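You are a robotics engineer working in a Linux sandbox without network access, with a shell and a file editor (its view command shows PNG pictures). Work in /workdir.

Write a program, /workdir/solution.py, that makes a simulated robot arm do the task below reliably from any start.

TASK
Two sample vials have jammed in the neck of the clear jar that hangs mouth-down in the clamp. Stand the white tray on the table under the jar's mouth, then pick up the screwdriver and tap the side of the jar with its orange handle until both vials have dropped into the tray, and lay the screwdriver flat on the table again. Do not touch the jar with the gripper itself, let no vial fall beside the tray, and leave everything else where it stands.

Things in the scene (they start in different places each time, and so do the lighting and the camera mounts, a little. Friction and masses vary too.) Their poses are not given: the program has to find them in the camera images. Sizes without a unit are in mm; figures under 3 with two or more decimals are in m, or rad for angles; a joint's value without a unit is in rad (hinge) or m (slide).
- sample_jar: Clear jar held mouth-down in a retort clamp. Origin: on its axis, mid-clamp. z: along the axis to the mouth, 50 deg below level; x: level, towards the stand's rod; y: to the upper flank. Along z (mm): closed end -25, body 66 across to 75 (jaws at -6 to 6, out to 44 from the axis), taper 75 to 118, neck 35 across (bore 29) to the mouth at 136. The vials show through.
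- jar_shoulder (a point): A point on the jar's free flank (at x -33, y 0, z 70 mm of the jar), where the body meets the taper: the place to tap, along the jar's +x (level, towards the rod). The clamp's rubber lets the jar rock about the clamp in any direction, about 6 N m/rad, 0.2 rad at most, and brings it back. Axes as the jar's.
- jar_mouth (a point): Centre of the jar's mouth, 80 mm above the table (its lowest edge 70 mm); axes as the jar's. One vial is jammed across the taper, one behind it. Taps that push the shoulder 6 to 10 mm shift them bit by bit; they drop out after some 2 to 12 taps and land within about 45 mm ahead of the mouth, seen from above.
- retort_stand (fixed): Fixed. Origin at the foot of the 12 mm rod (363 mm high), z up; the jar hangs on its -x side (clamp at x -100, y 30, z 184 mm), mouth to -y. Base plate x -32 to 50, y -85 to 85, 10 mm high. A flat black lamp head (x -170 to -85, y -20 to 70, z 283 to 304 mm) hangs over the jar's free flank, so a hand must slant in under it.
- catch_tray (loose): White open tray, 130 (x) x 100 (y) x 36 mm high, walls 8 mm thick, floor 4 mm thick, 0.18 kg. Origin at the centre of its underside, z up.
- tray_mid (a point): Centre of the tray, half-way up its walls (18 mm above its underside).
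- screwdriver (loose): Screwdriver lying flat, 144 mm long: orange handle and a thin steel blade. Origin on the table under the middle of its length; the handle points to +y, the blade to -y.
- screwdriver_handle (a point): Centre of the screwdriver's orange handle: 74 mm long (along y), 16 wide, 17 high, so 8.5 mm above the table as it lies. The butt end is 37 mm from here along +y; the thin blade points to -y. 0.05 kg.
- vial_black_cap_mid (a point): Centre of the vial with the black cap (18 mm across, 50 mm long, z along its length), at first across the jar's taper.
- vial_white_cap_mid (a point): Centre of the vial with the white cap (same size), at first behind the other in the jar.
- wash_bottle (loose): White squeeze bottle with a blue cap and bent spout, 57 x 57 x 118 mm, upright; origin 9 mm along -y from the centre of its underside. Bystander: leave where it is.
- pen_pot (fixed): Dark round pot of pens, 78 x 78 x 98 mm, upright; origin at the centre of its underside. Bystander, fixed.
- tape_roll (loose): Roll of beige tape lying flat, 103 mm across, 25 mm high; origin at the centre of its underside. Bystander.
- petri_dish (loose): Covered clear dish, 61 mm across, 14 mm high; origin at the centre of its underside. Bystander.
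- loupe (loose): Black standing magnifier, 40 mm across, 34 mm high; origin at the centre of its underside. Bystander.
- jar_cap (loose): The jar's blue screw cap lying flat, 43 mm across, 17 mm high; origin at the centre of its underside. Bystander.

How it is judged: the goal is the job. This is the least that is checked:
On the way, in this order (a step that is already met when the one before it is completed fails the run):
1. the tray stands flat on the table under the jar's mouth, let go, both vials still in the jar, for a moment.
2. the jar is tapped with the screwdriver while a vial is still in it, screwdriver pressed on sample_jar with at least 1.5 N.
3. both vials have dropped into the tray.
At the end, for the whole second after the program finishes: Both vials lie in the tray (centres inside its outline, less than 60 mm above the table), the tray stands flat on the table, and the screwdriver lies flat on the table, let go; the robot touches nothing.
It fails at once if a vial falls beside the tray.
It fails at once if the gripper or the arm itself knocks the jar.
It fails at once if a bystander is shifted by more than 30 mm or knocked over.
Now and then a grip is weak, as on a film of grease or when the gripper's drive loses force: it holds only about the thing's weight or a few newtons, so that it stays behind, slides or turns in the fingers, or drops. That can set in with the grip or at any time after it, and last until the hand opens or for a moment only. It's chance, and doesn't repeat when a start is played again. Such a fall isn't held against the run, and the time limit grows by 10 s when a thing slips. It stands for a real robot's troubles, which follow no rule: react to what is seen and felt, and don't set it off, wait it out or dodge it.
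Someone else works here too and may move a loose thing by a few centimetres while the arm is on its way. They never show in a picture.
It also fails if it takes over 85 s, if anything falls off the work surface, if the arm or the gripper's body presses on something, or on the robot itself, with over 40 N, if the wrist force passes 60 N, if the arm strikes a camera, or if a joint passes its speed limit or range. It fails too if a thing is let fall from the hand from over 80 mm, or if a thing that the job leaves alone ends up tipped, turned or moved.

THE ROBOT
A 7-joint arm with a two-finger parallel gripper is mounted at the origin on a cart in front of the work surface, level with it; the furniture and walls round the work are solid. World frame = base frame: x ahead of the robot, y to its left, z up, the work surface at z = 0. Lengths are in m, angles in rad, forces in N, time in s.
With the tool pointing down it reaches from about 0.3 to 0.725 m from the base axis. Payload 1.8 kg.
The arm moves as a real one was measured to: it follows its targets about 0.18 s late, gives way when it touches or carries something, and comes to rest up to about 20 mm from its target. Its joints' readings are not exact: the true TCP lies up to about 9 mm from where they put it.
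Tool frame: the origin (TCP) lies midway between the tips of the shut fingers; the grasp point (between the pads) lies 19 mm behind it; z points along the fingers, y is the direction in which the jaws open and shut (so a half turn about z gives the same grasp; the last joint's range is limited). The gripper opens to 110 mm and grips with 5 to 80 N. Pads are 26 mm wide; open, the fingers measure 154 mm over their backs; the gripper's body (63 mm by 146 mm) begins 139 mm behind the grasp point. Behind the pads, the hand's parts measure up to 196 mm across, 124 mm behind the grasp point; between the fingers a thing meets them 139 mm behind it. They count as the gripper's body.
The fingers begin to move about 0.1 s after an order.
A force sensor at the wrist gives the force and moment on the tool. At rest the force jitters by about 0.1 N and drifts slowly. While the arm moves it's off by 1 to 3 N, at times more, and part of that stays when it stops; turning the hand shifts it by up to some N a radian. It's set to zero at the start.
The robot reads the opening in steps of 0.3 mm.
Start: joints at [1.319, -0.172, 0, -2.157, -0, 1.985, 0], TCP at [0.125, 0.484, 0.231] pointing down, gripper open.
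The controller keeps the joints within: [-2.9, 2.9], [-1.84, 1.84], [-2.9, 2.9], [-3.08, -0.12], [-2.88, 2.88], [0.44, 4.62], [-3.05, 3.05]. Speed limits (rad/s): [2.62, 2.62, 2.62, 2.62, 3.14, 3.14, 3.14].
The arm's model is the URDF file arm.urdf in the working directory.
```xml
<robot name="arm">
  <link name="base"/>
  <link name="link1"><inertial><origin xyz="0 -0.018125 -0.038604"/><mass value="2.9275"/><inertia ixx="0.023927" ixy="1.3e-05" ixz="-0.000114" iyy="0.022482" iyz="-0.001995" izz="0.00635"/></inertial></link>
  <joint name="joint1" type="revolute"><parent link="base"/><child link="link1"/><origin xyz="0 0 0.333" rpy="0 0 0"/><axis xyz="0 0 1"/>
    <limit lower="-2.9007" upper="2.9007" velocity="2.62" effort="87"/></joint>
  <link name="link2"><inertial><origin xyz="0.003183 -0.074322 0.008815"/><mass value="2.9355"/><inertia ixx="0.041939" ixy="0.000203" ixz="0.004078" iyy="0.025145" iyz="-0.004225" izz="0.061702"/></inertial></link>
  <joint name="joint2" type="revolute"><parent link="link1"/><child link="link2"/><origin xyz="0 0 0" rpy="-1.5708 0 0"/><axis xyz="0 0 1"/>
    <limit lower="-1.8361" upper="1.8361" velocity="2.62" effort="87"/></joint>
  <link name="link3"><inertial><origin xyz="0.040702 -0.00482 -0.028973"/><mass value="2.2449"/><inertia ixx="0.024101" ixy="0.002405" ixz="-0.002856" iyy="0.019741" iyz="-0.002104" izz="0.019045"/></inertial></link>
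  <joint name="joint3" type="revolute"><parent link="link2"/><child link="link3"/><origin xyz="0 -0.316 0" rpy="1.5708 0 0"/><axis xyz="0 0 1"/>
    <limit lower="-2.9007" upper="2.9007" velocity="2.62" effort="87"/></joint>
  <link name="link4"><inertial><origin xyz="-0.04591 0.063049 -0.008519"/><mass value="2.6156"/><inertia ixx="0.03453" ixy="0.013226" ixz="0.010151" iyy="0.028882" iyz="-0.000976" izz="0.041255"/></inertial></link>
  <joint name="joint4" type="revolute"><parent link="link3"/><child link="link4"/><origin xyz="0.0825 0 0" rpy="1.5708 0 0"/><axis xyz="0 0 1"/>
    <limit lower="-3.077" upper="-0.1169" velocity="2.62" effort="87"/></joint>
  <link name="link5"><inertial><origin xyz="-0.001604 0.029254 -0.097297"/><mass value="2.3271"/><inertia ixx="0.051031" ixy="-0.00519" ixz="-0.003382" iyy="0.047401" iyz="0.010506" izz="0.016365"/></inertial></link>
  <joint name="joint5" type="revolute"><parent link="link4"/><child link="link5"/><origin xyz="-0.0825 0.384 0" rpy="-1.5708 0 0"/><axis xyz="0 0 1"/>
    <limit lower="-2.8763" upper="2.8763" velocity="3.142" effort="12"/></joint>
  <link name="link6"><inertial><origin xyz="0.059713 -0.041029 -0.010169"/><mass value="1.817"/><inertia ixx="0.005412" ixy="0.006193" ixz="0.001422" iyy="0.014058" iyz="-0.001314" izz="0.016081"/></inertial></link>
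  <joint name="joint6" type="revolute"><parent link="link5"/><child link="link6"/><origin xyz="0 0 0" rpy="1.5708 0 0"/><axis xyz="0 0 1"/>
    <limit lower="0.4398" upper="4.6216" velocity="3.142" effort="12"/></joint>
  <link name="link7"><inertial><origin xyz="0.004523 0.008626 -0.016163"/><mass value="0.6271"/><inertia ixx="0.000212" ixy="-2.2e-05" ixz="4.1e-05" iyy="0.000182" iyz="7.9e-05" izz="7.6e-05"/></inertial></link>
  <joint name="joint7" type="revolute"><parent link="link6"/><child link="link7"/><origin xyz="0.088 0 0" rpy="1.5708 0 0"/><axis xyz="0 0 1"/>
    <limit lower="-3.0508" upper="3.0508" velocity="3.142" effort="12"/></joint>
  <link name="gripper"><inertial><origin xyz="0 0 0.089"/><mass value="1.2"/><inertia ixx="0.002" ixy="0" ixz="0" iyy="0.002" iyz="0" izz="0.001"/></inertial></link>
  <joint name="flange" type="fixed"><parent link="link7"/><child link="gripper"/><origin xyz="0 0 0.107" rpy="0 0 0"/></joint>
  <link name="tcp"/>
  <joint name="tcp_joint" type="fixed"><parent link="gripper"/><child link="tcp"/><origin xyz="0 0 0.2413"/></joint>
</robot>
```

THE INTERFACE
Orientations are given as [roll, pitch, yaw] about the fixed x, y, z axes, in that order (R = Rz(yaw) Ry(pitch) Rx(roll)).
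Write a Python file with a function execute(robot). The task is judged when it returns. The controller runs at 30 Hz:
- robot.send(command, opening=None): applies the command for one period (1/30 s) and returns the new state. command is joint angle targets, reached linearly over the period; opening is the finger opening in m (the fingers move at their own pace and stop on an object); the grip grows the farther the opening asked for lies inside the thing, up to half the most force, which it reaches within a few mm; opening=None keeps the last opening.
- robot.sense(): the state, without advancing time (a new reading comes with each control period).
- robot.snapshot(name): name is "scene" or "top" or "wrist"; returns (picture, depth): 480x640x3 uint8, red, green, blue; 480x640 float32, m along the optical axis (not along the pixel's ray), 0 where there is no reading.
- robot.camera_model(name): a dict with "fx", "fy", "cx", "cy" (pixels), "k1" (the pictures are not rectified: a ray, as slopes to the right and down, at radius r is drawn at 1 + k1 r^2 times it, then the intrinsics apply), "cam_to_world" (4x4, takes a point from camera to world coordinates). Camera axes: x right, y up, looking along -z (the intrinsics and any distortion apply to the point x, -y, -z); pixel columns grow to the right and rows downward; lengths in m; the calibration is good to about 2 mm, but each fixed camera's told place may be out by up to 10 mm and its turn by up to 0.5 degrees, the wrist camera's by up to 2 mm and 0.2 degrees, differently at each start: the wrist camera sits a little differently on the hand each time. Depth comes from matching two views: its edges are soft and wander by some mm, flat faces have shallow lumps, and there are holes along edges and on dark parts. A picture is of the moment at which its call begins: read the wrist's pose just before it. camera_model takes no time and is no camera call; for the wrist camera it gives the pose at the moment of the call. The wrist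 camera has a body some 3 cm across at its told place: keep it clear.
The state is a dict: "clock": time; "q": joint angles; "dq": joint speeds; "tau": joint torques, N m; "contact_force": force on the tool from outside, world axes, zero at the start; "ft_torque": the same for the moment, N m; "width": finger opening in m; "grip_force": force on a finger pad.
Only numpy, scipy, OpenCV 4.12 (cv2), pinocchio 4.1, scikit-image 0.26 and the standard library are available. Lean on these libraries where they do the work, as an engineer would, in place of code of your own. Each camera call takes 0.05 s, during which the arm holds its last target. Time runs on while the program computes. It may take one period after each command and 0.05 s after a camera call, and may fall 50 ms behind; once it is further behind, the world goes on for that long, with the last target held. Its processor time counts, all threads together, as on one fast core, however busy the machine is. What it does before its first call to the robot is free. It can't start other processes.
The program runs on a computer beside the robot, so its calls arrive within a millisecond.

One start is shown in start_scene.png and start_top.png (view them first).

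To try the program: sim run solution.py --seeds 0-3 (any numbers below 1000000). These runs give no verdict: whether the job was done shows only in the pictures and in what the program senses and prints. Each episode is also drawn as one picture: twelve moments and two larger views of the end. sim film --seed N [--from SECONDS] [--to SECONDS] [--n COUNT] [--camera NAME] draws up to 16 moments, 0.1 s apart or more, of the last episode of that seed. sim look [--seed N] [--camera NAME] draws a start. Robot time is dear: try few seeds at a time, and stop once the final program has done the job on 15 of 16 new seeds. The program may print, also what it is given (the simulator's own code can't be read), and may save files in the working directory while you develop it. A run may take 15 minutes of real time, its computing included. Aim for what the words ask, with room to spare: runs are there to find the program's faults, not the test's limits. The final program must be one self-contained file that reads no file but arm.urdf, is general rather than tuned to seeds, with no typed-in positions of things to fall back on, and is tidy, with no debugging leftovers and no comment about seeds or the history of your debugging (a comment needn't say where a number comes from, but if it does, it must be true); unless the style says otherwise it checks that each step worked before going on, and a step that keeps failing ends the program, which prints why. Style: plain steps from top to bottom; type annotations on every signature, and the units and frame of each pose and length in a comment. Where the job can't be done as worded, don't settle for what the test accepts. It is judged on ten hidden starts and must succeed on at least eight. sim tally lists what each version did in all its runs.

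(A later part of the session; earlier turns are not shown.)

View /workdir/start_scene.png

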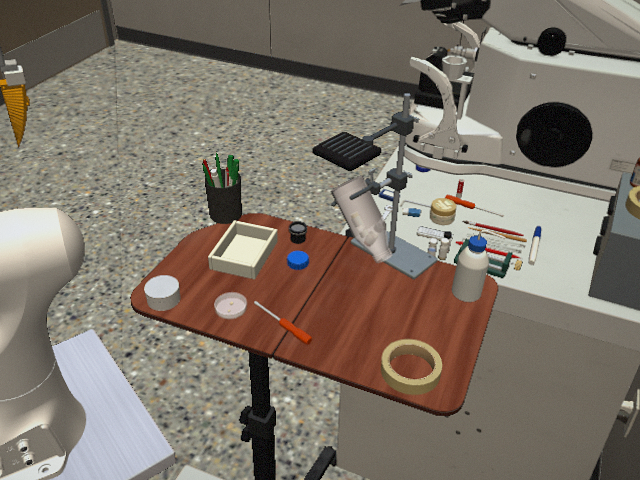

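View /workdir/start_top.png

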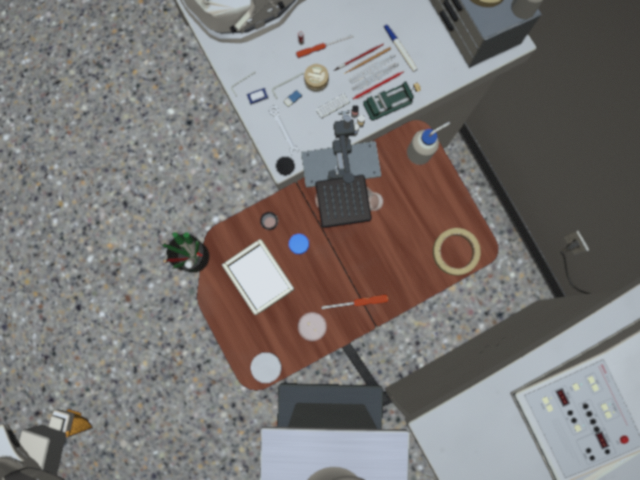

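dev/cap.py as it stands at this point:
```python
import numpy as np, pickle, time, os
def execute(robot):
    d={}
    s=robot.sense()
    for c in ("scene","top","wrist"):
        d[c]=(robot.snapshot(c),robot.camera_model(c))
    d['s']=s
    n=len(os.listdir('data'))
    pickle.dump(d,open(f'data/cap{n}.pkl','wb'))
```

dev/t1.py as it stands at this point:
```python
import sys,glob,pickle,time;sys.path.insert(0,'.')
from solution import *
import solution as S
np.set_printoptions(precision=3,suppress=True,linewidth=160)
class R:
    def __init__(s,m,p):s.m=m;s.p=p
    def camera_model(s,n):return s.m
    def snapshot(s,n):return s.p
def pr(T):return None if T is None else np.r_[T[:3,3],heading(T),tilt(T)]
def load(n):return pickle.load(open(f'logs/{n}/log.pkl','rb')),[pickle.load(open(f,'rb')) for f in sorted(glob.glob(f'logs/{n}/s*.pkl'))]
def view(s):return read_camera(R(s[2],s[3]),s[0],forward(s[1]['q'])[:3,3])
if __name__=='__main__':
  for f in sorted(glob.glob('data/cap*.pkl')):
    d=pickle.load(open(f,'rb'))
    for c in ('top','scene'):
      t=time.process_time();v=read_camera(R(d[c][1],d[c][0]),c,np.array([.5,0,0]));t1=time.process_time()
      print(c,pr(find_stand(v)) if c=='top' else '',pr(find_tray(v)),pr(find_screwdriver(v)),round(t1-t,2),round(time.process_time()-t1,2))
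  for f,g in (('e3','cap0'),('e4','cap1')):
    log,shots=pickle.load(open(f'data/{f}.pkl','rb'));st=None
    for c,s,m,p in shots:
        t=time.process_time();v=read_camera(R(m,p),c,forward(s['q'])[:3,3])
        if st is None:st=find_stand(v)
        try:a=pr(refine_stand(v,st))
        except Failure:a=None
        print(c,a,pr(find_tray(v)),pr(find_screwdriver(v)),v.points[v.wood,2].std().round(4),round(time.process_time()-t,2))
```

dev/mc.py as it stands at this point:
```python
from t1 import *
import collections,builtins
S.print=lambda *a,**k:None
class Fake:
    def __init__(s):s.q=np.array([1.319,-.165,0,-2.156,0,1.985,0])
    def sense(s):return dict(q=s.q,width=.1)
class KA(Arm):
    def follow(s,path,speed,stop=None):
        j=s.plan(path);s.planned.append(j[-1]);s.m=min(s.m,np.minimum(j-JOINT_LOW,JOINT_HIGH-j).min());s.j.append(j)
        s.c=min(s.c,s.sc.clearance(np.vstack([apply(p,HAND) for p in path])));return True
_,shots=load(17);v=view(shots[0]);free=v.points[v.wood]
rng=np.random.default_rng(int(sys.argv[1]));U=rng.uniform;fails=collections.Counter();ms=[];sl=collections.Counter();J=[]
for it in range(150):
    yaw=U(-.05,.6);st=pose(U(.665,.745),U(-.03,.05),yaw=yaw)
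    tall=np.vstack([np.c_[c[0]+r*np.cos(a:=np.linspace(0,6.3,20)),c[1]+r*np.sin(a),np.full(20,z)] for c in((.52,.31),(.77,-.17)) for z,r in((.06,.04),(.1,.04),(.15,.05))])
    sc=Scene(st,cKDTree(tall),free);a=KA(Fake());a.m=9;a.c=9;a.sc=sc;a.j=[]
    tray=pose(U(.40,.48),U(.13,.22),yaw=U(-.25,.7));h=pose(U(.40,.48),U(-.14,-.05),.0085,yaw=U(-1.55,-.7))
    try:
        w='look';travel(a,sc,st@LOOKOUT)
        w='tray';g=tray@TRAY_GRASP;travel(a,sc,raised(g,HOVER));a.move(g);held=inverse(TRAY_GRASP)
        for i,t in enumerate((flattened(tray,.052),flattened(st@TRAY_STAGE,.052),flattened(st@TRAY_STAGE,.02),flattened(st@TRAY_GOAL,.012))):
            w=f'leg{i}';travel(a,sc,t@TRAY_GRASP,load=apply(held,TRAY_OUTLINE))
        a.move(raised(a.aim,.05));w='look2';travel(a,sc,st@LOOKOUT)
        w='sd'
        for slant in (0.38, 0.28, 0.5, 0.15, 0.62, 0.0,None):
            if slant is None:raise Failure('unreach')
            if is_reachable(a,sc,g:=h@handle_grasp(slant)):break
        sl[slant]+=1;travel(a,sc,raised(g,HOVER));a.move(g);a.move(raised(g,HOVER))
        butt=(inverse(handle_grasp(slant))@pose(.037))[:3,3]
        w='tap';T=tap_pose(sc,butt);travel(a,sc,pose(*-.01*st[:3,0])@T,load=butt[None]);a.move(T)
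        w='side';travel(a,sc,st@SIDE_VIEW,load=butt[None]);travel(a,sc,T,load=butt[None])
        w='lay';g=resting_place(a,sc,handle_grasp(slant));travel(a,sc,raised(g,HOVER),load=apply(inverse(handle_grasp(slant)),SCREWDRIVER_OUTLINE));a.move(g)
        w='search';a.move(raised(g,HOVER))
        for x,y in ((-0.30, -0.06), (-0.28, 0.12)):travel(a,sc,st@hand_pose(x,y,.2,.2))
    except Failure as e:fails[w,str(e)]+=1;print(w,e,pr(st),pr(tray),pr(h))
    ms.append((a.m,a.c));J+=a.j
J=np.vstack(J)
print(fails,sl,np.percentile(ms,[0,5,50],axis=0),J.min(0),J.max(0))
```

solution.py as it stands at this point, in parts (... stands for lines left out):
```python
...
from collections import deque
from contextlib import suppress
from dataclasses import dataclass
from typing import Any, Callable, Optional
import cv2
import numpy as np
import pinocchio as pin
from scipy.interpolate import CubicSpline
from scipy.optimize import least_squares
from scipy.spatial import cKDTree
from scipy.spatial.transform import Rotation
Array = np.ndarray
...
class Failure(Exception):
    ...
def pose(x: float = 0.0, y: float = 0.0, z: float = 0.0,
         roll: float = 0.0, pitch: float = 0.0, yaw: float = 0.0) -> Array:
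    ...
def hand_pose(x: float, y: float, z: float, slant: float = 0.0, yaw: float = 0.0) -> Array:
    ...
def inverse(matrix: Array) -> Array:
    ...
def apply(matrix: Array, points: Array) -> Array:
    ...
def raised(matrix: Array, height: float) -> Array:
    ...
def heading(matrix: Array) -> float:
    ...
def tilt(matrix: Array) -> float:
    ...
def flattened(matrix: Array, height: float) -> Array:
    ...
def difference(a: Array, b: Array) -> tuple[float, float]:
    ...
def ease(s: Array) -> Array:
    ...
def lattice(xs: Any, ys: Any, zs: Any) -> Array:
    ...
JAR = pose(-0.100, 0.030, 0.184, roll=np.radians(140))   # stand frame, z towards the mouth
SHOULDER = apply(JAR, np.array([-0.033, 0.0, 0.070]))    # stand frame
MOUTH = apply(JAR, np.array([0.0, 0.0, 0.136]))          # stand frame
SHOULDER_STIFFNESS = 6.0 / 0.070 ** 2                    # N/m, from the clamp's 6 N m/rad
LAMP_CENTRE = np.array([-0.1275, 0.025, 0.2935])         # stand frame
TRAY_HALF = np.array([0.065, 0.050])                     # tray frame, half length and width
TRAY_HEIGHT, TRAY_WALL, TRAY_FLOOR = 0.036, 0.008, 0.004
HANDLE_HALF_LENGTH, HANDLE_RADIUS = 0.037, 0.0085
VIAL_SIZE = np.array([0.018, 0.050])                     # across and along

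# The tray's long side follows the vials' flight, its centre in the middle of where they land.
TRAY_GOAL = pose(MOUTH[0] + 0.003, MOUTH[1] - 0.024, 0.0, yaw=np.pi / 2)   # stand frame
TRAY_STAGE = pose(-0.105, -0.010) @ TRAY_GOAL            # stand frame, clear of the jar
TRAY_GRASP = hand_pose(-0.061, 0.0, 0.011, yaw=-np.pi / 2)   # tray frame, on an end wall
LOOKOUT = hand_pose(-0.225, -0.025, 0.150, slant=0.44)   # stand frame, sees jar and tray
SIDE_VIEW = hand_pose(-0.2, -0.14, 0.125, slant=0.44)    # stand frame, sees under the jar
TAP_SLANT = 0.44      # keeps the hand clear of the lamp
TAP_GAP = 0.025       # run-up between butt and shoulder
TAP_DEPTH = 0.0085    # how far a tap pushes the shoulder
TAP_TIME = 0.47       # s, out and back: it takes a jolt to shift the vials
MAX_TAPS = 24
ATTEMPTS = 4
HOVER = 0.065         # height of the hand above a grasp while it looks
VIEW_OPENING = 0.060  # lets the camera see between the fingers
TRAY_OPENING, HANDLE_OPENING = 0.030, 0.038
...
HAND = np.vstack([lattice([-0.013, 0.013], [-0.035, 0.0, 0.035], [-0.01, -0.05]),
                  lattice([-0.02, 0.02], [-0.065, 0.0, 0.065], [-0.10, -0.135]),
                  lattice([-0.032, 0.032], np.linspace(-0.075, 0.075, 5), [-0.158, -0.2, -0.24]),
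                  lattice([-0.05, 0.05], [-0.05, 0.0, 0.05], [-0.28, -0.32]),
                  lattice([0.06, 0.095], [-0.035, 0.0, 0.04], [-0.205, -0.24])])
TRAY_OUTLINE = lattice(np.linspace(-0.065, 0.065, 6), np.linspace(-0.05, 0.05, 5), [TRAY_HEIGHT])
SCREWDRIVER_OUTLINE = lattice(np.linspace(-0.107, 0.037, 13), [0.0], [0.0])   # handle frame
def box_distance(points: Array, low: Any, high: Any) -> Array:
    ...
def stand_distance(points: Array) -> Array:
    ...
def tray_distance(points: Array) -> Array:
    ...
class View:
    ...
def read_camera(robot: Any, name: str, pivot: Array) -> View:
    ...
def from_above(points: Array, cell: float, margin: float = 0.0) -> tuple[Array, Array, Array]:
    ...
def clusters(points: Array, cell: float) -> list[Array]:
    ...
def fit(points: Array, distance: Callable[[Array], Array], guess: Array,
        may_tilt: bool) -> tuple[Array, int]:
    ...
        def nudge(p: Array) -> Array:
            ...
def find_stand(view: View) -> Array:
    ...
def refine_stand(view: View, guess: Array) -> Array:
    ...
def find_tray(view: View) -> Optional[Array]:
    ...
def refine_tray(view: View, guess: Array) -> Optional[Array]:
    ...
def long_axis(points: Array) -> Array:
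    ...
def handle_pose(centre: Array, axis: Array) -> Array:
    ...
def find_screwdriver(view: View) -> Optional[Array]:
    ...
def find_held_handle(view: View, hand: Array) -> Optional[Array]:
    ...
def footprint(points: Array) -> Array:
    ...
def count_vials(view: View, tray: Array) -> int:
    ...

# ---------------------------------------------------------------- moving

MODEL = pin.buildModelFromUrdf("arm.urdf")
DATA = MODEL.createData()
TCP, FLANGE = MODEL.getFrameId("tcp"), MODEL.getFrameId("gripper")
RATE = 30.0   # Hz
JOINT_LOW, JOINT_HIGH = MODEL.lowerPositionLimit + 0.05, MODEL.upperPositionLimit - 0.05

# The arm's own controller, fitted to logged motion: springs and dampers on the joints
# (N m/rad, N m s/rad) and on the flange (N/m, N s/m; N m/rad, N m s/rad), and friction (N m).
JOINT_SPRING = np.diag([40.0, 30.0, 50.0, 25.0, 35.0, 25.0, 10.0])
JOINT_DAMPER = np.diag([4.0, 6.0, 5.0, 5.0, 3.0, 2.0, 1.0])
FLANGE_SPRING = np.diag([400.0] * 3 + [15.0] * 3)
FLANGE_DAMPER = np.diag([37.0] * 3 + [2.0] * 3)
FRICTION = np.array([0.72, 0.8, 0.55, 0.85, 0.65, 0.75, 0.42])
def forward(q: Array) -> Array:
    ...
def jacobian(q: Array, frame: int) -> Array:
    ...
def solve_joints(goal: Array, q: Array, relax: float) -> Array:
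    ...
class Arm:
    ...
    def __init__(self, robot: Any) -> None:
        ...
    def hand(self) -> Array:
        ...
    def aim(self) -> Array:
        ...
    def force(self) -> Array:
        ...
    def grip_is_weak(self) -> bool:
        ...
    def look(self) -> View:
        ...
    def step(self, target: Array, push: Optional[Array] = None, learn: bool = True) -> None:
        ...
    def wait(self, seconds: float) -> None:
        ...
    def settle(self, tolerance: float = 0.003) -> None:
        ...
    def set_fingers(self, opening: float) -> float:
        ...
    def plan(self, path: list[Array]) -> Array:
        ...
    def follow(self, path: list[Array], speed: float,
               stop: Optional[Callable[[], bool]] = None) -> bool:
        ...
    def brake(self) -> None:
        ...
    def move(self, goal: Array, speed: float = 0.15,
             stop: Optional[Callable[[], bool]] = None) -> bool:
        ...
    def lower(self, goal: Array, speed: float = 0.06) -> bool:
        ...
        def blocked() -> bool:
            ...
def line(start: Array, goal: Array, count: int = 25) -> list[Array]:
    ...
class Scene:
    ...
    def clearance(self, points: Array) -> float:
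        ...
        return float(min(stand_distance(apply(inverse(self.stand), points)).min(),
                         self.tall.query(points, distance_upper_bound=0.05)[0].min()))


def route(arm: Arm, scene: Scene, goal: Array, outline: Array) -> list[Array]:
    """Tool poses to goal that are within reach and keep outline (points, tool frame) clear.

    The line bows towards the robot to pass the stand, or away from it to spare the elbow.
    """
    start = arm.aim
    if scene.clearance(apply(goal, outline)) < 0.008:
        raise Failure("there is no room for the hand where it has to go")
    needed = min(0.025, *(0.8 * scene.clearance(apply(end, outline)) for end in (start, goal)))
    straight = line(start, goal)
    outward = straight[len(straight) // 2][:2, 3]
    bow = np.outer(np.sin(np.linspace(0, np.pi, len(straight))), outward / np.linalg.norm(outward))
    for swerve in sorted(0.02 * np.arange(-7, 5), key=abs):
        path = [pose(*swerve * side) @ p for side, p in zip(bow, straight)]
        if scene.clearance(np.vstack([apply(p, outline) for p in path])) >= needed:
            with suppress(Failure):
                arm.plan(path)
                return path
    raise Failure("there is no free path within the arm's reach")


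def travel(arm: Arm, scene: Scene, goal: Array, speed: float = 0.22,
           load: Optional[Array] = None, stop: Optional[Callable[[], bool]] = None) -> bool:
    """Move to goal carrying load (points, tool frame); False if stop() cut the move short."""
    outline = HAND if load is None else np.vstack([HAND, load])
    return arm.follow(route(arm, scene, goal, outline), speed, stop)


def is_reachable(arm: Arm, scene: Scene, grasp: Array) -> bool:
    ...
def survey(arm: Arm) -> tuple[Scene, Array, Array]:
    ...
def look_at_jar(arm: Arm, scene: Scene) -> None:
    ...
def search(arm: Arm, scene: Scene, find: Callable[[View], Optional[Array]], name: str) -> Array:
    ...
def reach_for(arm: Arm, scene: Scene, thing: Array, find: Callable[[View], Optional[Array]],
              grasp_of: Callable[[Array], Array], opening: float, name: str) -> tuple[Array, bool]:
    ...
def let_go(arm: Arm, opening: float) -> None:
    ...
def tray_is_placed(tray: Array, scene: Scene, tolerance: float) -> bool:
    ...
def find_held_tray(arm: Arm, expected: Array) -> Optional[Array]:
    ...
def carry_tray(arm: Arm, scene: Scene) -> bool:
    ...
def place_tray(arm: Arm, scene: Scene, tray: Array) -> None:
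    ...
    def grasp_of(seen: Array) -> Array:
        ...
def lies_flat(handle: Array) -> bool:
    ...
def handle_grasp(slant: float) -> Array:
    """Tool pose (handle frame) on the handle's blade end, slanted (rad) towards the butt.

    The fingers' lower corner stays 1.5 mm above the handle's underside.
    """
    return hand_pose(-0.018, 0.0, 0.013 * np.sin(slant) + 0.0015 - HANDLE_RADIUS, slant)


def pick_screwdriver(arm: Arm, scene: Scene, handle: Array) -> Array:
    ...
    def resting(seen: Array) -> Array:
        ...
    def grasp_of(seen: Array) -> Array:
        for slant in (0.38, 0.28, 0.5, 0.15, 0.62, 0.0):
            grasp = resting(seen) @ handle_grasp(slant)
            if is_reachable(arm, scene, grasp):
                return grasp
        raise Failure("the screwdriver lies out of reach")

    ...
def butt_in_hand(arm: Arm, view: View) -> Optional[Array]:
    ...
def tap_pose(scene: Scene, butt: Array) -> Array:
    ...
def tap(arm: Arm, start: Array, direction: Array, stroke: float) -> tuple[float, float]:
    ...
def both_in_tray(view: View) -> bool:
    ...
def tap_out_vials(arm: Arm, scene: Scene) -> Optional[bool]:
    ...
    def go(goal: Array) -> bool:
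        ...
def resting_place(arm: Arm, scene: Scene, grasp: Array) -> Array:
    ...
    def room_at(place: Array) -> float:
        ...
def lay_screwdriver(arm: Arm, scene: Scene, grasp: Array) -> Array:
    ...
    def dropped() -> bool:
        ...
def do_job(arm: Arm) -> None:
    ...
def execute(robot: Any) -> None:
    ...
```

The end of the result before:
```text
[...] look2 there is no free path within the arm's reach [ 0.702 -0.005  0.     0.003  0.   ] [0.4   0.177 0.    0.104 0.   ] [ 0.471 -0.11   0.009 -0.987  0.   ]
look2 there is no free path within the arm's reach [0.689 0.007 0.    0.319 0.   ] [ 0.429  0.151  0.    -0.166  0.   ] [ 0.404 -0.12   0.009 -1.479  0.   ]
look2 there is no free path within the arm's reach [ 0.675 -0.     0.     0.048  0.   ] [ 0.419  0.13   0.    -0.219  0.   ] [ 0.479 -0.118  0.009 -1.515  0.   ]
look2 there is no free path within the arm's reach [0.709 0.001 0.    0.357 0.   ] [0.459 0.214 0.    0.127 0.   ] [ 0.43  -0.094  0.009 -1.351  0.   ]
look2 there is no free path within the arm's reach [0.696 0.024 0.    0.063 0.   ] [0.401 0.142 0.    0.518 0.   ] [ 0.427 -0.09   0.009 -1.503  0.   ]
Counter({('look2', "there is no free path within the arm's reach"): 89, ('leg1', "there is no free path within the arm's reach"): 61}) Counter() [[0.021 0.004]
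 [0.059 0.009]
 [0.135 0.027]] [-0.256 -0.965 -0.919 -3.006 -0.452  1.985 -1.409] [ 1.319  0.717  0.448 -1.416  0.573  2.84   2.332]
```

```bash
cd /workdir; python - <<'E'
s=open('solution.py').read()
def rep(a,b):
    global s
    assert a in s,a
    s=s.replace(a,b)
a=s.index('    outward = straight[');b=s.index('        if scene.clearance(np.vstack([apply(p, outline) for p in path]))')
s=s[:a]+'''    bow = np.sin(np.linspace(0, np.pi, len(straight)))
    swerves = lattice(0.02 * np.arange(-7, 5), [0.0, -0.03, -0.06], [0.0])   # m, stand frame
    for swerve in sorted(swerves @ scene.stand[:3, :3].T, key=np.linalg.norm):
        path = [pose(*share * swerve) @ p for share, p in zip(bow, straight)]
'''+s[b:]
rep("The line bows towards the robot to pass the stand, or away from it to spare the elbow.","The line is bowed as little as it takes to pass the stand or to spare the elbow.")
open('solution.py','w').write(s)
E
sed -i 's/;print(w,e,pr(st),pr(tray),pr(h))/;fails[w,str(e)]<4 and print(w,e,pr(st),pr(tray),pr(h))/' dev/mc.py; OMP_NUM_THREADS=1 python dev/mc.py 0
```

```text
lay there is no bare spot to lay the screwdriver on [ 0.687 -0.027  0.     0.364  0.   ] [0.401 0.203 0.    0.617 0.   ] [ 0.449 -0.074  0.009 -1.088  0.   ]
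leg1 there is no free path within the arm's reach [0.687 0.026 0.    0.374 0.   ] [0.476 0.141 0.    0.572 0.   ] [ 0.405 -0.106  0.009 -1.185  0.   ]
lay there is no bare spot to lay the screwdriver on [ 0.674 -0.01   0.     0.442  0.   ] [0.465 0.171 0.    0.583 0.   ] [ 0.448 -0.069  0.009 -1.391  0.   ]
sd unreach [ 0.684 -0.006  0.     0.198  0.   ] [0.434 0.217 0.    0.186 0.   ] [ 0.476 -0.137  0.009 -1.494  0.   ]
lay there is no bare spot to lay the screwdriver on [ 0.667 -0.003  0.     0.34   0.   ] [0.4   0.173 0.    0.328 0.   ] [ 0.407 -0.118  0.009 -0.867  0.   ]
sd unreach [0.675 0.021 0.    0.317 0.   ] [0.414 0.204 0.    0.397 0.   ] [ 0.475 -0.083  0.009 -1.359  0.   ]
sd unreach [0.674 0.012 0.    0.038 0.   ] [0.445 0.177 0.    0.332 0.   ] [ 0.47  -0.095  0.009 -1.228  0.   ]
Counter({('sd', 'unreach'): 6, ('lay', 'there is no bare spot to lay the screwdriver on'): 3, ('leg1', "there is no free path within the arm's reach"): 1}) Counter({0.38: 121, 0.28: 8, 0.62: 8, 0.0: 3, 0.5: 3}) [[0.017 0.   ]
 [0.049 0.003]
 [0.116 0.02 ]] [-1.847 -0.965 -1.001 -3.01  -1.312  1.956 -1.897] [ 1.319  0.869  1.955 -1.14   2.143  3.679  2.332]
```

```bash
cd /workdir; python - <<'E'
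s=open('dev/mc.py').read()
s=s.replace("s.c=min(s.c,s.sc.clearance(np.vstack([apply(p,HAND) for p in path])));return True","c=s.sc.clearance(np.vstack([apply(p,HAND) for p in path]));s.c=min(s.c,c);ST[w].append((c,abs(j[:,2]).max(),j[:,3].min(),np.abs(np.diff(j,axis=0)).sum(0).max()));return True")
s=s.replace("class Fake","ST=collections.defaultdict(list)\nclass Fake").replace("U(.665,.745),U(-.03,.05)","U(.675,.74),U(-.015,.05)").replace("U(.40,.48),U(-.14,-.05)","U(.405,.468),U(-.13,-.06)")
s+="for k,v in ST.items():v=np.array(v);print(k,'clear',np.percentile(v[:,0],[0,5,50]),'q3',np.percentile(v[:,1],[50,95,100]),'q4',v[:,2].min().round(2),'travel',v[:,3].max().round(1))\n"
open('dev/mc.py','w').write(s)
E
OMP_NUM_THREADS=1 python dev/mc.py 1
```

```text
sd unreach [0.7   0.007 0.    0.036 0.   ] [ 0.47   0.168  0.    -0.172  0.   ] [ 0.463 -0.086  0.009 -1.451  0.   ]
lay there is no bare spot to lay the screwdriver on [ 0.675 -0.001  0.     0.231  0.   ] [ 0.461  0.144  0.    -0.06   0.   ] [ 0.423 -0.087  0.009 -0.839  0.   ]
sd unreach [0.685 0.041 0.    0.511 0.   ] [0.435 0.155 0.    0.076 0.   ] [ 0.468 -0.063  0.009 -1.479  0.   ]
sd unreach [0.682 0.046 0.    0.451 0.   ] [0.454 0.136 0.    0.546 0.   ] [ 0.466 -0.071  0.009 -1.542  0.   ]
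Counter({('sd', 'unreach'): 4, ('lay', 'there is no bare spot to lay the screwdriver on'): 1}) Counter({0.38: 135, 0.5: 5, 0.28: 3, 0.0: 2, 0.62: 1}) [[0.032 0.001]
 [0.051 0.003]
 [0.127 0.021]] [-2.666 -0.941 -0.956 -2.995 -1.724  1.985 -1.605] [ 1.319  0.802  2.303 -1.262  0.778  3.453  2.35 ]
look clear [0.057 0.068 0.085] q3 [0.613 0.815 0.882] q4 -2.97 travel 1.3
tray clear [0.011 0.031 0.062] q3 [0.329 0.796 0.882] q4 -2.93 travel 3.5
leg0 clear [0.011 0.037 0.1  ] q3 [0.195 0.291 0.318] q4 -2.83 travel 0.2
leg1 clear [0.01  0.016 0.027] q3 [0.21  0.254 0.272] q4 -2.82 travel 3.2
leg2 clear [0.057 0.057 0.057] q3 [0.094 0.175 0.196] q4 -2.42 travel 0.1
leg3 clear [0.001 0.005 0.027] q3 [0.052 0.14  0.17 ] q4 -2.42 travel 0.8
look2 clear [0.014 0.015 0.026] q3 [0.038 0.102 0.139] q4 -2.92 travel 1.1
sd clear [0.015 0.023 0.062] q3 [0.901 1.492 1.852] q4 -2.99 travel 3.2
tap clear [0.016 0.029 0.064] q3 [0.606 0.833 1.602] q4 -2.99 travel 3.2
side clear [0.043 0.062 0.062] q3 [0.611 0.826 0.93 ] q4 -2.92 travel 0.6
lay clear [0.016 0.021 0.026] q3 [0.468 1.025 2.303] q4 -2.94 travel 2.7
search clear [0.016 0.025 0.033] q3 [0.26  0.68  2.303] q4 -2.96 travel 2.4
```

```bash
cd /workdir; cat > dev/cap.py <<'E'
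import pickle, os
def execute(robot):
    d={'top':(robot.snapshot('top'),robot.camera_model('top')),'s':robot.sense()}
    pickle.dump(d,open(f'data/top{os.urandom(3).hex()}.pkl','wb'))
E
sim run dev/cap.py --seeds 100-139 | tail -1; python - <<'E'
s=open('dev/mc.py').read()
a=s.index('for it in range');b=s.index('    try:')
s=s[:a]+'''L=[]
for f in glob.glob('data/cap*.pkl')+glob.glob('data/top*.pkl'):
    d=pickle.load(open(f,'rb'));fk=Fake();a=KA(fk);a.robot=R(d['top'][1],d['top'][0])
    try:sc,tray,h=survey(a)
    except Failure as e:print(f,e);continue
    L.append(np.r_[pr(sc.stand)[[0,1,3]],pr(h)[[0,1,3]],(inverse(sc.stand)@h)[:2,3],sc.tall.query(apply(sc.stand@TRAY_GOAL,raised(np.eye(4),.02)[:3,3]+TRAY_OUTLINE))[0].min()])
    st=sc.stand;a.m=9;a.c=9;a.sc=sc;a.j=[];tray=flattened(tray,0);h=flattened(h,.0085)
    if np.cos(heading(tray)-heading(st)-.4)<0:tray=tray@pose(yaw=np.pi)
    if int(sys.argv[1]):
        an=U(0,6.3);tray=pose(.033*np.cos(an),.033*np.sin(an))@tray;an=U(0,6.3);h=pose(.025*np.cos(an),.025*np.sin(an))@h
'''+s[b:]+"print(np.percentile(L,[0,10,50,90,100],axis=0))\n"
open('dev/mc2.py','w').write(s)
E
export OMP_NUM_THREADS=1; python dev/mc2.py 0;python dev/mc2.py 1
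```

```text
40 run
leg3 there is no room for the hand where it has to go [ 0.713  0.018 -0.003  0.526  0.   ] [0.459 0.19  0.    0.033 0.   ] [ 0.422 -0.086  0.009 -1.291  0.   ]
leg3 there is no room for the hand where it has to go [ 0.716 -0.002 -0.002  0.477  0.   ] [ 0.428  0.146  0.    -0.594  0.   ] [ 0.431 -0.119  0.009 -1.025  0.   ]
leg1 there is no free path within the arm's reach [ 0.7    0.022 -0.003  0.176  0.   ] [0.48  0.178 0.    0.688 0.   ] [ 0.464 -0.117  0.009 -0.975  0.   ]
Counter({('leg3', 'there is no room for the hand where it has to go'): 2, ('leg1', "there is no free path within the arm's reach"): 1}) Counter({0.38: 50, 0.5: 1, 0.28: 1}) [[0.052 0.012]
 [0.094 0.018]
 [0.119 0.025]] [-1.972 -0.926 -0.914 -2.975 -1.329  1.985 -1.549] [ 1.319  0.723  1.891 -1.405  0.726  3.312  2.7  ]
look clear [0.064 0.071 0.085] q3 [0.61  0.805 0.847] q4 -2.98 travel 1.3
tray clear [0.022 0.029 0.063] q3 [0.356 0.798 0.847] q4 -2.91 travel 3.7
leg0 clear [0.026 0.042 0.098] q3 [0.199 0.286 0.311] q4 -2.75 travel 0.2
leg1 clear [0.022 0.025 0.029] q3 [0.219 0.275 0.329] q4 -2.79 travel 3.6
leg2 clear [0.057 0.057 0.057] q3 [0.099 0.171 0.195] q4 -2.38 travel 0.1
leg3 clear [0.012 0.016 0.027] q3 [0.055 0.134 0.168] q4 -2.38 travel 0.4
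look2 clear [0.021 0.023 0.025] q3 [0.036 0.082 0.114] q4 -2.92 travel 1.1
sd clear [0.019 0.021 0.056] q3 [0.974 1.433 1.785] q4 -2.95 travel 2.9
tap clear [0.019 0.027 0.064] q3 [0.641 0.83  1.374] q4 -2.96 travel 2.6
side clear [0.058 0.062 0.062] q3 [0.648 0.858 0.914] q4 -2.92 travel 0.6
lay clear [0.021 0.021 0.025] q3 [0.613 0.871 1.891] q4 -2.93 travel 2.5
search clear [0.021 0.024 0.033] q3 [0.311 0.752 1.891] q4 -2.92 travel 2.3
[[ 0.677 -0.022 -0.01   0.404 -0.145 -1.514 -0.318 -0.14   0.015]
 [ 0.688 -0.007  0.061  0.422 -0.132 -1.458 -0.304 -0.109  0.025]
 [ 0.703  0.011  0.258  0.438 -0.106 -1.036 -0.284 -0.038  0.052]
 [ 0.72   0.034  0.488  0.452 -0.076 -0.839 -0.257  0.026  0.083]
 [ 0.732  0.052  0.551  0.464 -0.065 -0.769 -0.238  0.056  0.109]]
sd unreach [ 0.702 -0.    -0.002  0.044  0.   ] [0.43  0.171 0.    0.193 0.   ] [ 0.473 -0.085  0.009 -1.38   0.   ]
leg3 there is no room for the hand where it has to go [ 0.713  0.018 -0.003  0.526  0.   ] [0.477 0.218 0.    0.033 0.   ] [ 0.447 -0.09   0.009 -1.291  0.   ]
leg1 there is no free path within the arm's reach [ 0.695 -0.02  -0.002  0.404  0.   ] [0.471 0.119 0.    0.691 0.   ] [ 0.409 -0.134  0.009 -1.218  0.   ]
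tray there is no room for the hand where it has to go [ 0.698  0.01  -0.002  0.21   0.   ] [0.483 0.13  0.    0.62  0.   ] [ 0.457 -0.116  0.009 -1.01   0.   ]
leg3 there is no room for the hand where it has to go [ 0.716 -0.002 -0.002  0.477  0.   ] [ 0.425  0.179  0.    -0.594  0.   ] [ 0.409 -0.107  0.009 -1.025  0.   ]
Counter({('leg3', 'there is no room for the hand where it has to go'): 2, ('sd', 'unreach'): 1, ('leg1', "there is no free path within the arm's reach"): 1, ('tray', 'there is no room for the hand where it has to go'): 1}) Counter({0.38: 46, 0.5: 2, 0.0: 1, 0.62: 1}) [[0.035 0.012]
 [0.075 0.015]
 [0.116 0.025]] [-1.839 -0.926 -0.917 -2.992 -1.33   1.985 -1.547] [ 1.319  0.723  1.832 -1.405  0.734  3.307  2.678]
look clear [0.064 0.071 0.085] q3 [0.61  0.805 0.847] q4 -2.98 travel 1.3
tray clear [0.016 0.029 0.063] q3 [0.353 0.798 0.847] q4 -2.92 travel 3.7
leg0 clear [0.019 0.038 0.099] q3 [0.199 0.285 0.311] q4 -2.84 travel 0.2
leg1 clear [0.015 0.021 0.028] q3 [0.219 0.276 0.316] q4 -2.86 travel 3.5
leg2 clear [0.057 0.057 0.057] q3 [0.101 0.184 0.187] q4 -2.38 travel 0.1
leg3 clear [0.012 0.016 0.027] q3 [0.056 0.143 0.162] q4 -2.38 travel 0.4
look2 clear [0.021 0.023 0.025] q3 [0.037 0.08  0.111] q4 -2.92 travel 1.1
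sd clear [0.016 0.022 0.056] q3 [1.    1.656 1.832] q4 -2.99 travel 2.9
tap clear [0.017 0.026 0.064] q3 [0.607 0.832 1.54 ] q4 -2.98 travel 2.7
side clear [0.043 0.062 0.062] q3 [0.646 0.83  0.917] q4 -2.92 travel 0.6
lay clear [0.019 0.021 0.025] q3 [0.609 1.149 1.795] q4 -2.94 travel 2.5
search clear [0.019 0.024 0.038] q3 [0.309 0.855 1.795] q4 -2.93 travel 2.3
[[ 0.677 -0.022 -0.01   0.404 -0.145 -1.514 -0.318 -0.14   0.015]
 [ 0.688 -0.007  0.061  0.422 -0.132 -1.458 -0.304 -0.109  0.025]
 [ 0.703  0.011  0.258  0.438 -0.106 -1.036 -0.284 -0.038  0.052]
 [ 0.72   0.034  0.488  0.452 -0.076 -0.839 -0.257  0.026  0.083]
 [ 0.732  0.052  0.551  0.464 -0.065 -0.769 -0.238  0.056  0.109]]
```

```bash
cd /workdir; python - <<'E'
s=open('solution.py').read()
def rep(a,b):
    global s
    assert a in s,a
    s=s.replace(a,b)
rep("TRAY_GRASP = hand_pose(-0.061, 0.0, 0.011, yaw=-np.pi / 2)   # tray frame, on an end wall","TRAY_GRASP = hand_pose(-0.061, 0.0, 0.0125, 0.22, -np.pi / 2)   # tray frame, on an end wall")
rep("(0.38, 0.28, 0.5, 0.15, 0.62, 0.0)","(0.38, 0.28, 0.5, 0.15, 0.0, -0.25)")
rep("0.013 * np.sin(slant)","0.013 * np.sin(abs(slant))")
rep("MODEL.upperPositionLimit - 0.05\n","MODEL.upperPositionLimit - 0.05\nJOINT_LOW[2], JOINT_HIGH[2] = -1.7, 1.7   # keeps the elbow from swinging far out to the side\n")
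a=s.index('    needed = min(0.025');b=s.index('def travel(')
s=s[:a]+'''    at_ends = min(scene.clearance(apply(end, outline)) for end in (start, goal))
    straight = line(start, goal)
    bow = np.sin(np.linspace(0, np.pi, len(straight)))
    swerves = lattice(0.02 * np.arange(-7, 5), [0.0, -0.03, -0.06], [0.0])   # m, stand frame
    for needed in (min(0.025, 0.8 * at_ends), min(0.014, 0.6 * at_ends)):
        for swerve in sorted(swerves @ scene.stand[:3, :3].T, key=np.linalg.norm):
            path = [pose(*share * swerve) @ p for share, p in zip(bow, straight)]
            if scene.clearance(np.vstack([apply(p, outline) for p in path])) >= needed:
                with suppress(Failure):
                    arm.plan(path)
                    return path
    raise Failure("there is no free path within the arm's reach")


'''+s[b:]
open('solution.py','w').write(s)
E
sed -i 's/0.15, 0.62, 0.0,None/0.15, 0.0,-.25,None/; s/^        w=.tap.;T=/        if slant<.1:g=resting_place(a,sc,handle_grasp(slant));travel(a,sc,raised(g,HOVER));continue\n&/' dev/mc.py dev/mc2.py
export OMP_NUM_THREADS=1; (python dev/mc2.py 0 | head -n -5 >o0 & python dev/mc2.py 1 | head -n -18 >o1 & python dev/mc2.py 2 | head -n -18 > o2 & python dev/mc.py 2 | head -n -12 >o3; wait); cat o0 o1 o2 o3; rm o?; cat > dev/v6.py <<'E'
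from t1 import *
ims=[];ys=[]
for f in glob.glob('data/top*.pkl'):
    d=pickle.load(open(f,'rb'));v=read_camera(R(d['top'][1],d['top'][0]),'top',np.zeros(3));t=find_tray(v);y=(heading(t)+1)%np.pi-1;ys.append(y)
    st=find_stand(v)
    if y<-.3 or y>.75 or (heading(st)>.47 and st[0,3]>.71):print(pr(t),pr(st));ims.append(d['top'][0][0][80:420,150:520,::-1])
print(np.sort(ys));cv2.imwrite('m1.png',cv2.resize(np.hstack(ims[:3]),None,fx=1.6,fy=1.6))
E
python dev/v6.py
```

View /workdir/m1.png

```text
leg3 there is no room for the hand where it has to go [ 0.716 -0.002 -0.002  0.477  0.   ] [ 0.428  0.146  0.    -0.594  0.   ] [ 0.431 -0.119  0.009 -1.025  0.   ]
Counter({('leg3', 'there is no room for the hand where it has to go'): 1}) Counter({0.38: 52, 0.15: 1, 0.28: 1}) [[0.052 0.006]
 [0.094 0.019]
 [0.119 0.024]] [-1.559 -0.926 -0.923 -2.975 -1.328  1.985 -1.55 ] [ 1.319  0.589  1.465 -1.702  0.763  3.181  2.854]
look clear [0.064 0.071 0.085] q3 [0.61  0.805 0.847] q4 -2.98 travel 1.3
tray clear [0.045 0.052 0.077] q3 [0.445 0.798 0.847] q4 -2.93 travel 3.9
leg0 clear [0.069 0.074 0.116] q3 [0.289 0.444 0.478] q4 -2.82 travel 0.2
leg1 clear [0.019 0.026 0.029] q3 [0.366 0.474 0.529] q4 -2.91 travel 4.1
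leg2 clear [0.074 0.074 0.074] q3 [0.248 0.379 0.432] q4 -2.62 travel 0.1
leg3 clear [0.006 0.026 0.027] q3 [0.161 0.28  0.381] q4 -2.62 travel 0.3
look2 clear [0.01  0.024 0.024] q3 [0.129 0.189 0.215] q4 -2.92 travel 0.8
sd clear [0.019 0.025 0.056] q3 [0.95  1.41  1.465] q4 -2.95 travel 2.8
tap clear [0.02  0.028 0.064] q3 [0.629 0.831 0.88 ] q4 -2.96 travel 2.8
side clear [0.052 0.062 0.062] q3 [0.649 0.864 0.923] q4 -2.92 travel 0.6
lay clear [0.018 0.021 0.025] q3 [0.594 0.843 1.181] q4 -2.93 travel 2.5
search clear [0.018 0.023 0.032] q3 [0.301 0.735 1.15 ] q4 -2.92 travel 2.3
sd unreach [ 0.698  0.021 -0.001  0.336  0.   ] [0.424 0.186 0.    0.365 0.   ] [ 0.485 -0.077  0.009 -0.827  0.   ]
leg3 there is no room for the hand where it has to go [ 0.716 -0.002 -0.002  0.477  0.   ] [ 0.425  0.179  0.    -0.594  0.   ] [ 0.409 -0.107  0.009 -1.025  0.   ]
Counter({('sd', 'unreach'): 1, ('leg3', 'there is no room for the hand where it has to go'): 1}) Counter({0.38: 48, -0.25: 4, 0.0: 1}) [[0.035 0.006]
 [0.074 0.02 ]
sd unreach [ 0.685 -0.012 -0.002  0.354  0.   ] [0.421 0.153 0.    0.632 0.   ] [ 0.44  -0.083  0.009 -1.294  0.   ]
sd unreach [ 0.698  0.021 -0.001  0.336  0.   ] [0.437 0.196 0.    0.365 0.   ] [ 0.484 -0.071  0.009 -0.827  0.   ]
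leg3 there is no room for the hand where it has to go [ 0.716 -0.002 -0.002  0.477  0.   ] [ 0.402  0.167  0.    -0.594  0.   ] [ 0.414 -0.1    0.009 -1.025  0.   ]
sd unreach [ 0.693 -0.002 -0.002  0.516  0.   ] [ 0.457  0.168  0.    -0.203  0.   ] [ 0.473 -0.104  0.009 -0.974  0.   ]
Counter({('sd', 'unreach'): 3, ('leg3', 'there is no room for the hand where it has to go'): 1}) Counter({0.38: 47, 0.0: 2, 0.28: 1, 0.15: 1}) [[0.052 0.006]
 [0.073 0.018]
sd unreach [ 0.682 -0.008  0.     0.401  0.   ] [0.416 0.21  0.    0.396 0.   ] [ 0.459 -0.085  0.009 -1.204  0.   ]
lay there is no bare spot to lay the screwdriver on [ 0.677 -0.009  0.     0.369  0.   ] [0.433 0.141 0.    0.179 0.   ] [ 0.459 -0.118  0.009 -0.872  0.   ]
sd unreach [0.677 0.013 0.    0.598 0.   ] [0.457 0.196 0.    0.016 0.   ] [ 0.456 -0.104  0.009 -1.379  0.   ]
sd unreach [ 0.684 -0.001  0.     0.474  0.   ] [ 0.4    0.215  0.    -0.084  0.   ] [ 0.458 -0.094  0.009 -1.501  0.   ]
Counter({('sd', 'unreach'): 4, ('lay', 'there is no bare spot to lay the screwdriver on'): 1}) Counter({0.38: 131, 0.28: 5, 0.0: 3, 0.15: 3, -0.25: 3, 0.5: 1}) [[0.03  0.001]
 [0.063 0.003]
 [0.123 0.024]] [-1.732 -0.945 -0.894 -2.997 -1.35   1.985 -1.619] [ 1.319  0.682  1.522 -1.534  0.753  3.271  2.644]
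[0.462 0.15  0.002 2.544 0.023] [ 0.703  0.019 -0.003  0.146  0.   ]
[0.448 0.189 0.001 2.772 0.041] [ 0.696  0.024 -0.002  0.474  0.   ]
[0.47  0.181 0.    2.776 0.017] [ 0.707  0.011 -0.002  0.253  0.   ]
[0.452 0.211 0.001 2.618 0.028] [ 0.69   0.019 -0.003  0.551  0.   ]
[0.484 0.145 0.002 2.558 0.068] [ 0.72  -0.02  -0.002  0.324  0.   ]
[0.451 0.14  0.001 2.709 0.031] [ 0.715  0.012 -0.002  0.223  0.   ]
[0.474 0.201 0.001 2.827 0.05 ] [ 0.685  0.04  -0.001  0.486  0.   ]
[0.442 0.152 0.001 2.713 0.053] [ 0.703  0.019 -0.002  0.47   0.   ]
[0.428 0.146 0.    2.548 0.016] [ 0.716 -0.002 -0.002  0.477  0.   ]
[0.443 0.188 0.001 2.829 0.016] [ 0.713  0.001 -0.001  0.028  0.   ]
[0.433 0.186 0.001 2.538 0.055] [ 0.714  0.005 -0.003  0.059  0.   ]
[-0.603 -0.597 -0.594 -0.584 -0.524 -0.432 -0.429 -0.37  -0.365 -0.315 -0.312 -0.282 -0.203 -0.193 -0.166 -0.036 -0.033 -0.016 -0.009  0.007  0.011  0.015
  0.033  0.051  0.112  0.134  0.194  0.2    0.207  0.256  0.293  0.353  0.365  0.414  0.488  0.592  0.62   0.678  0.688  0.691]
```

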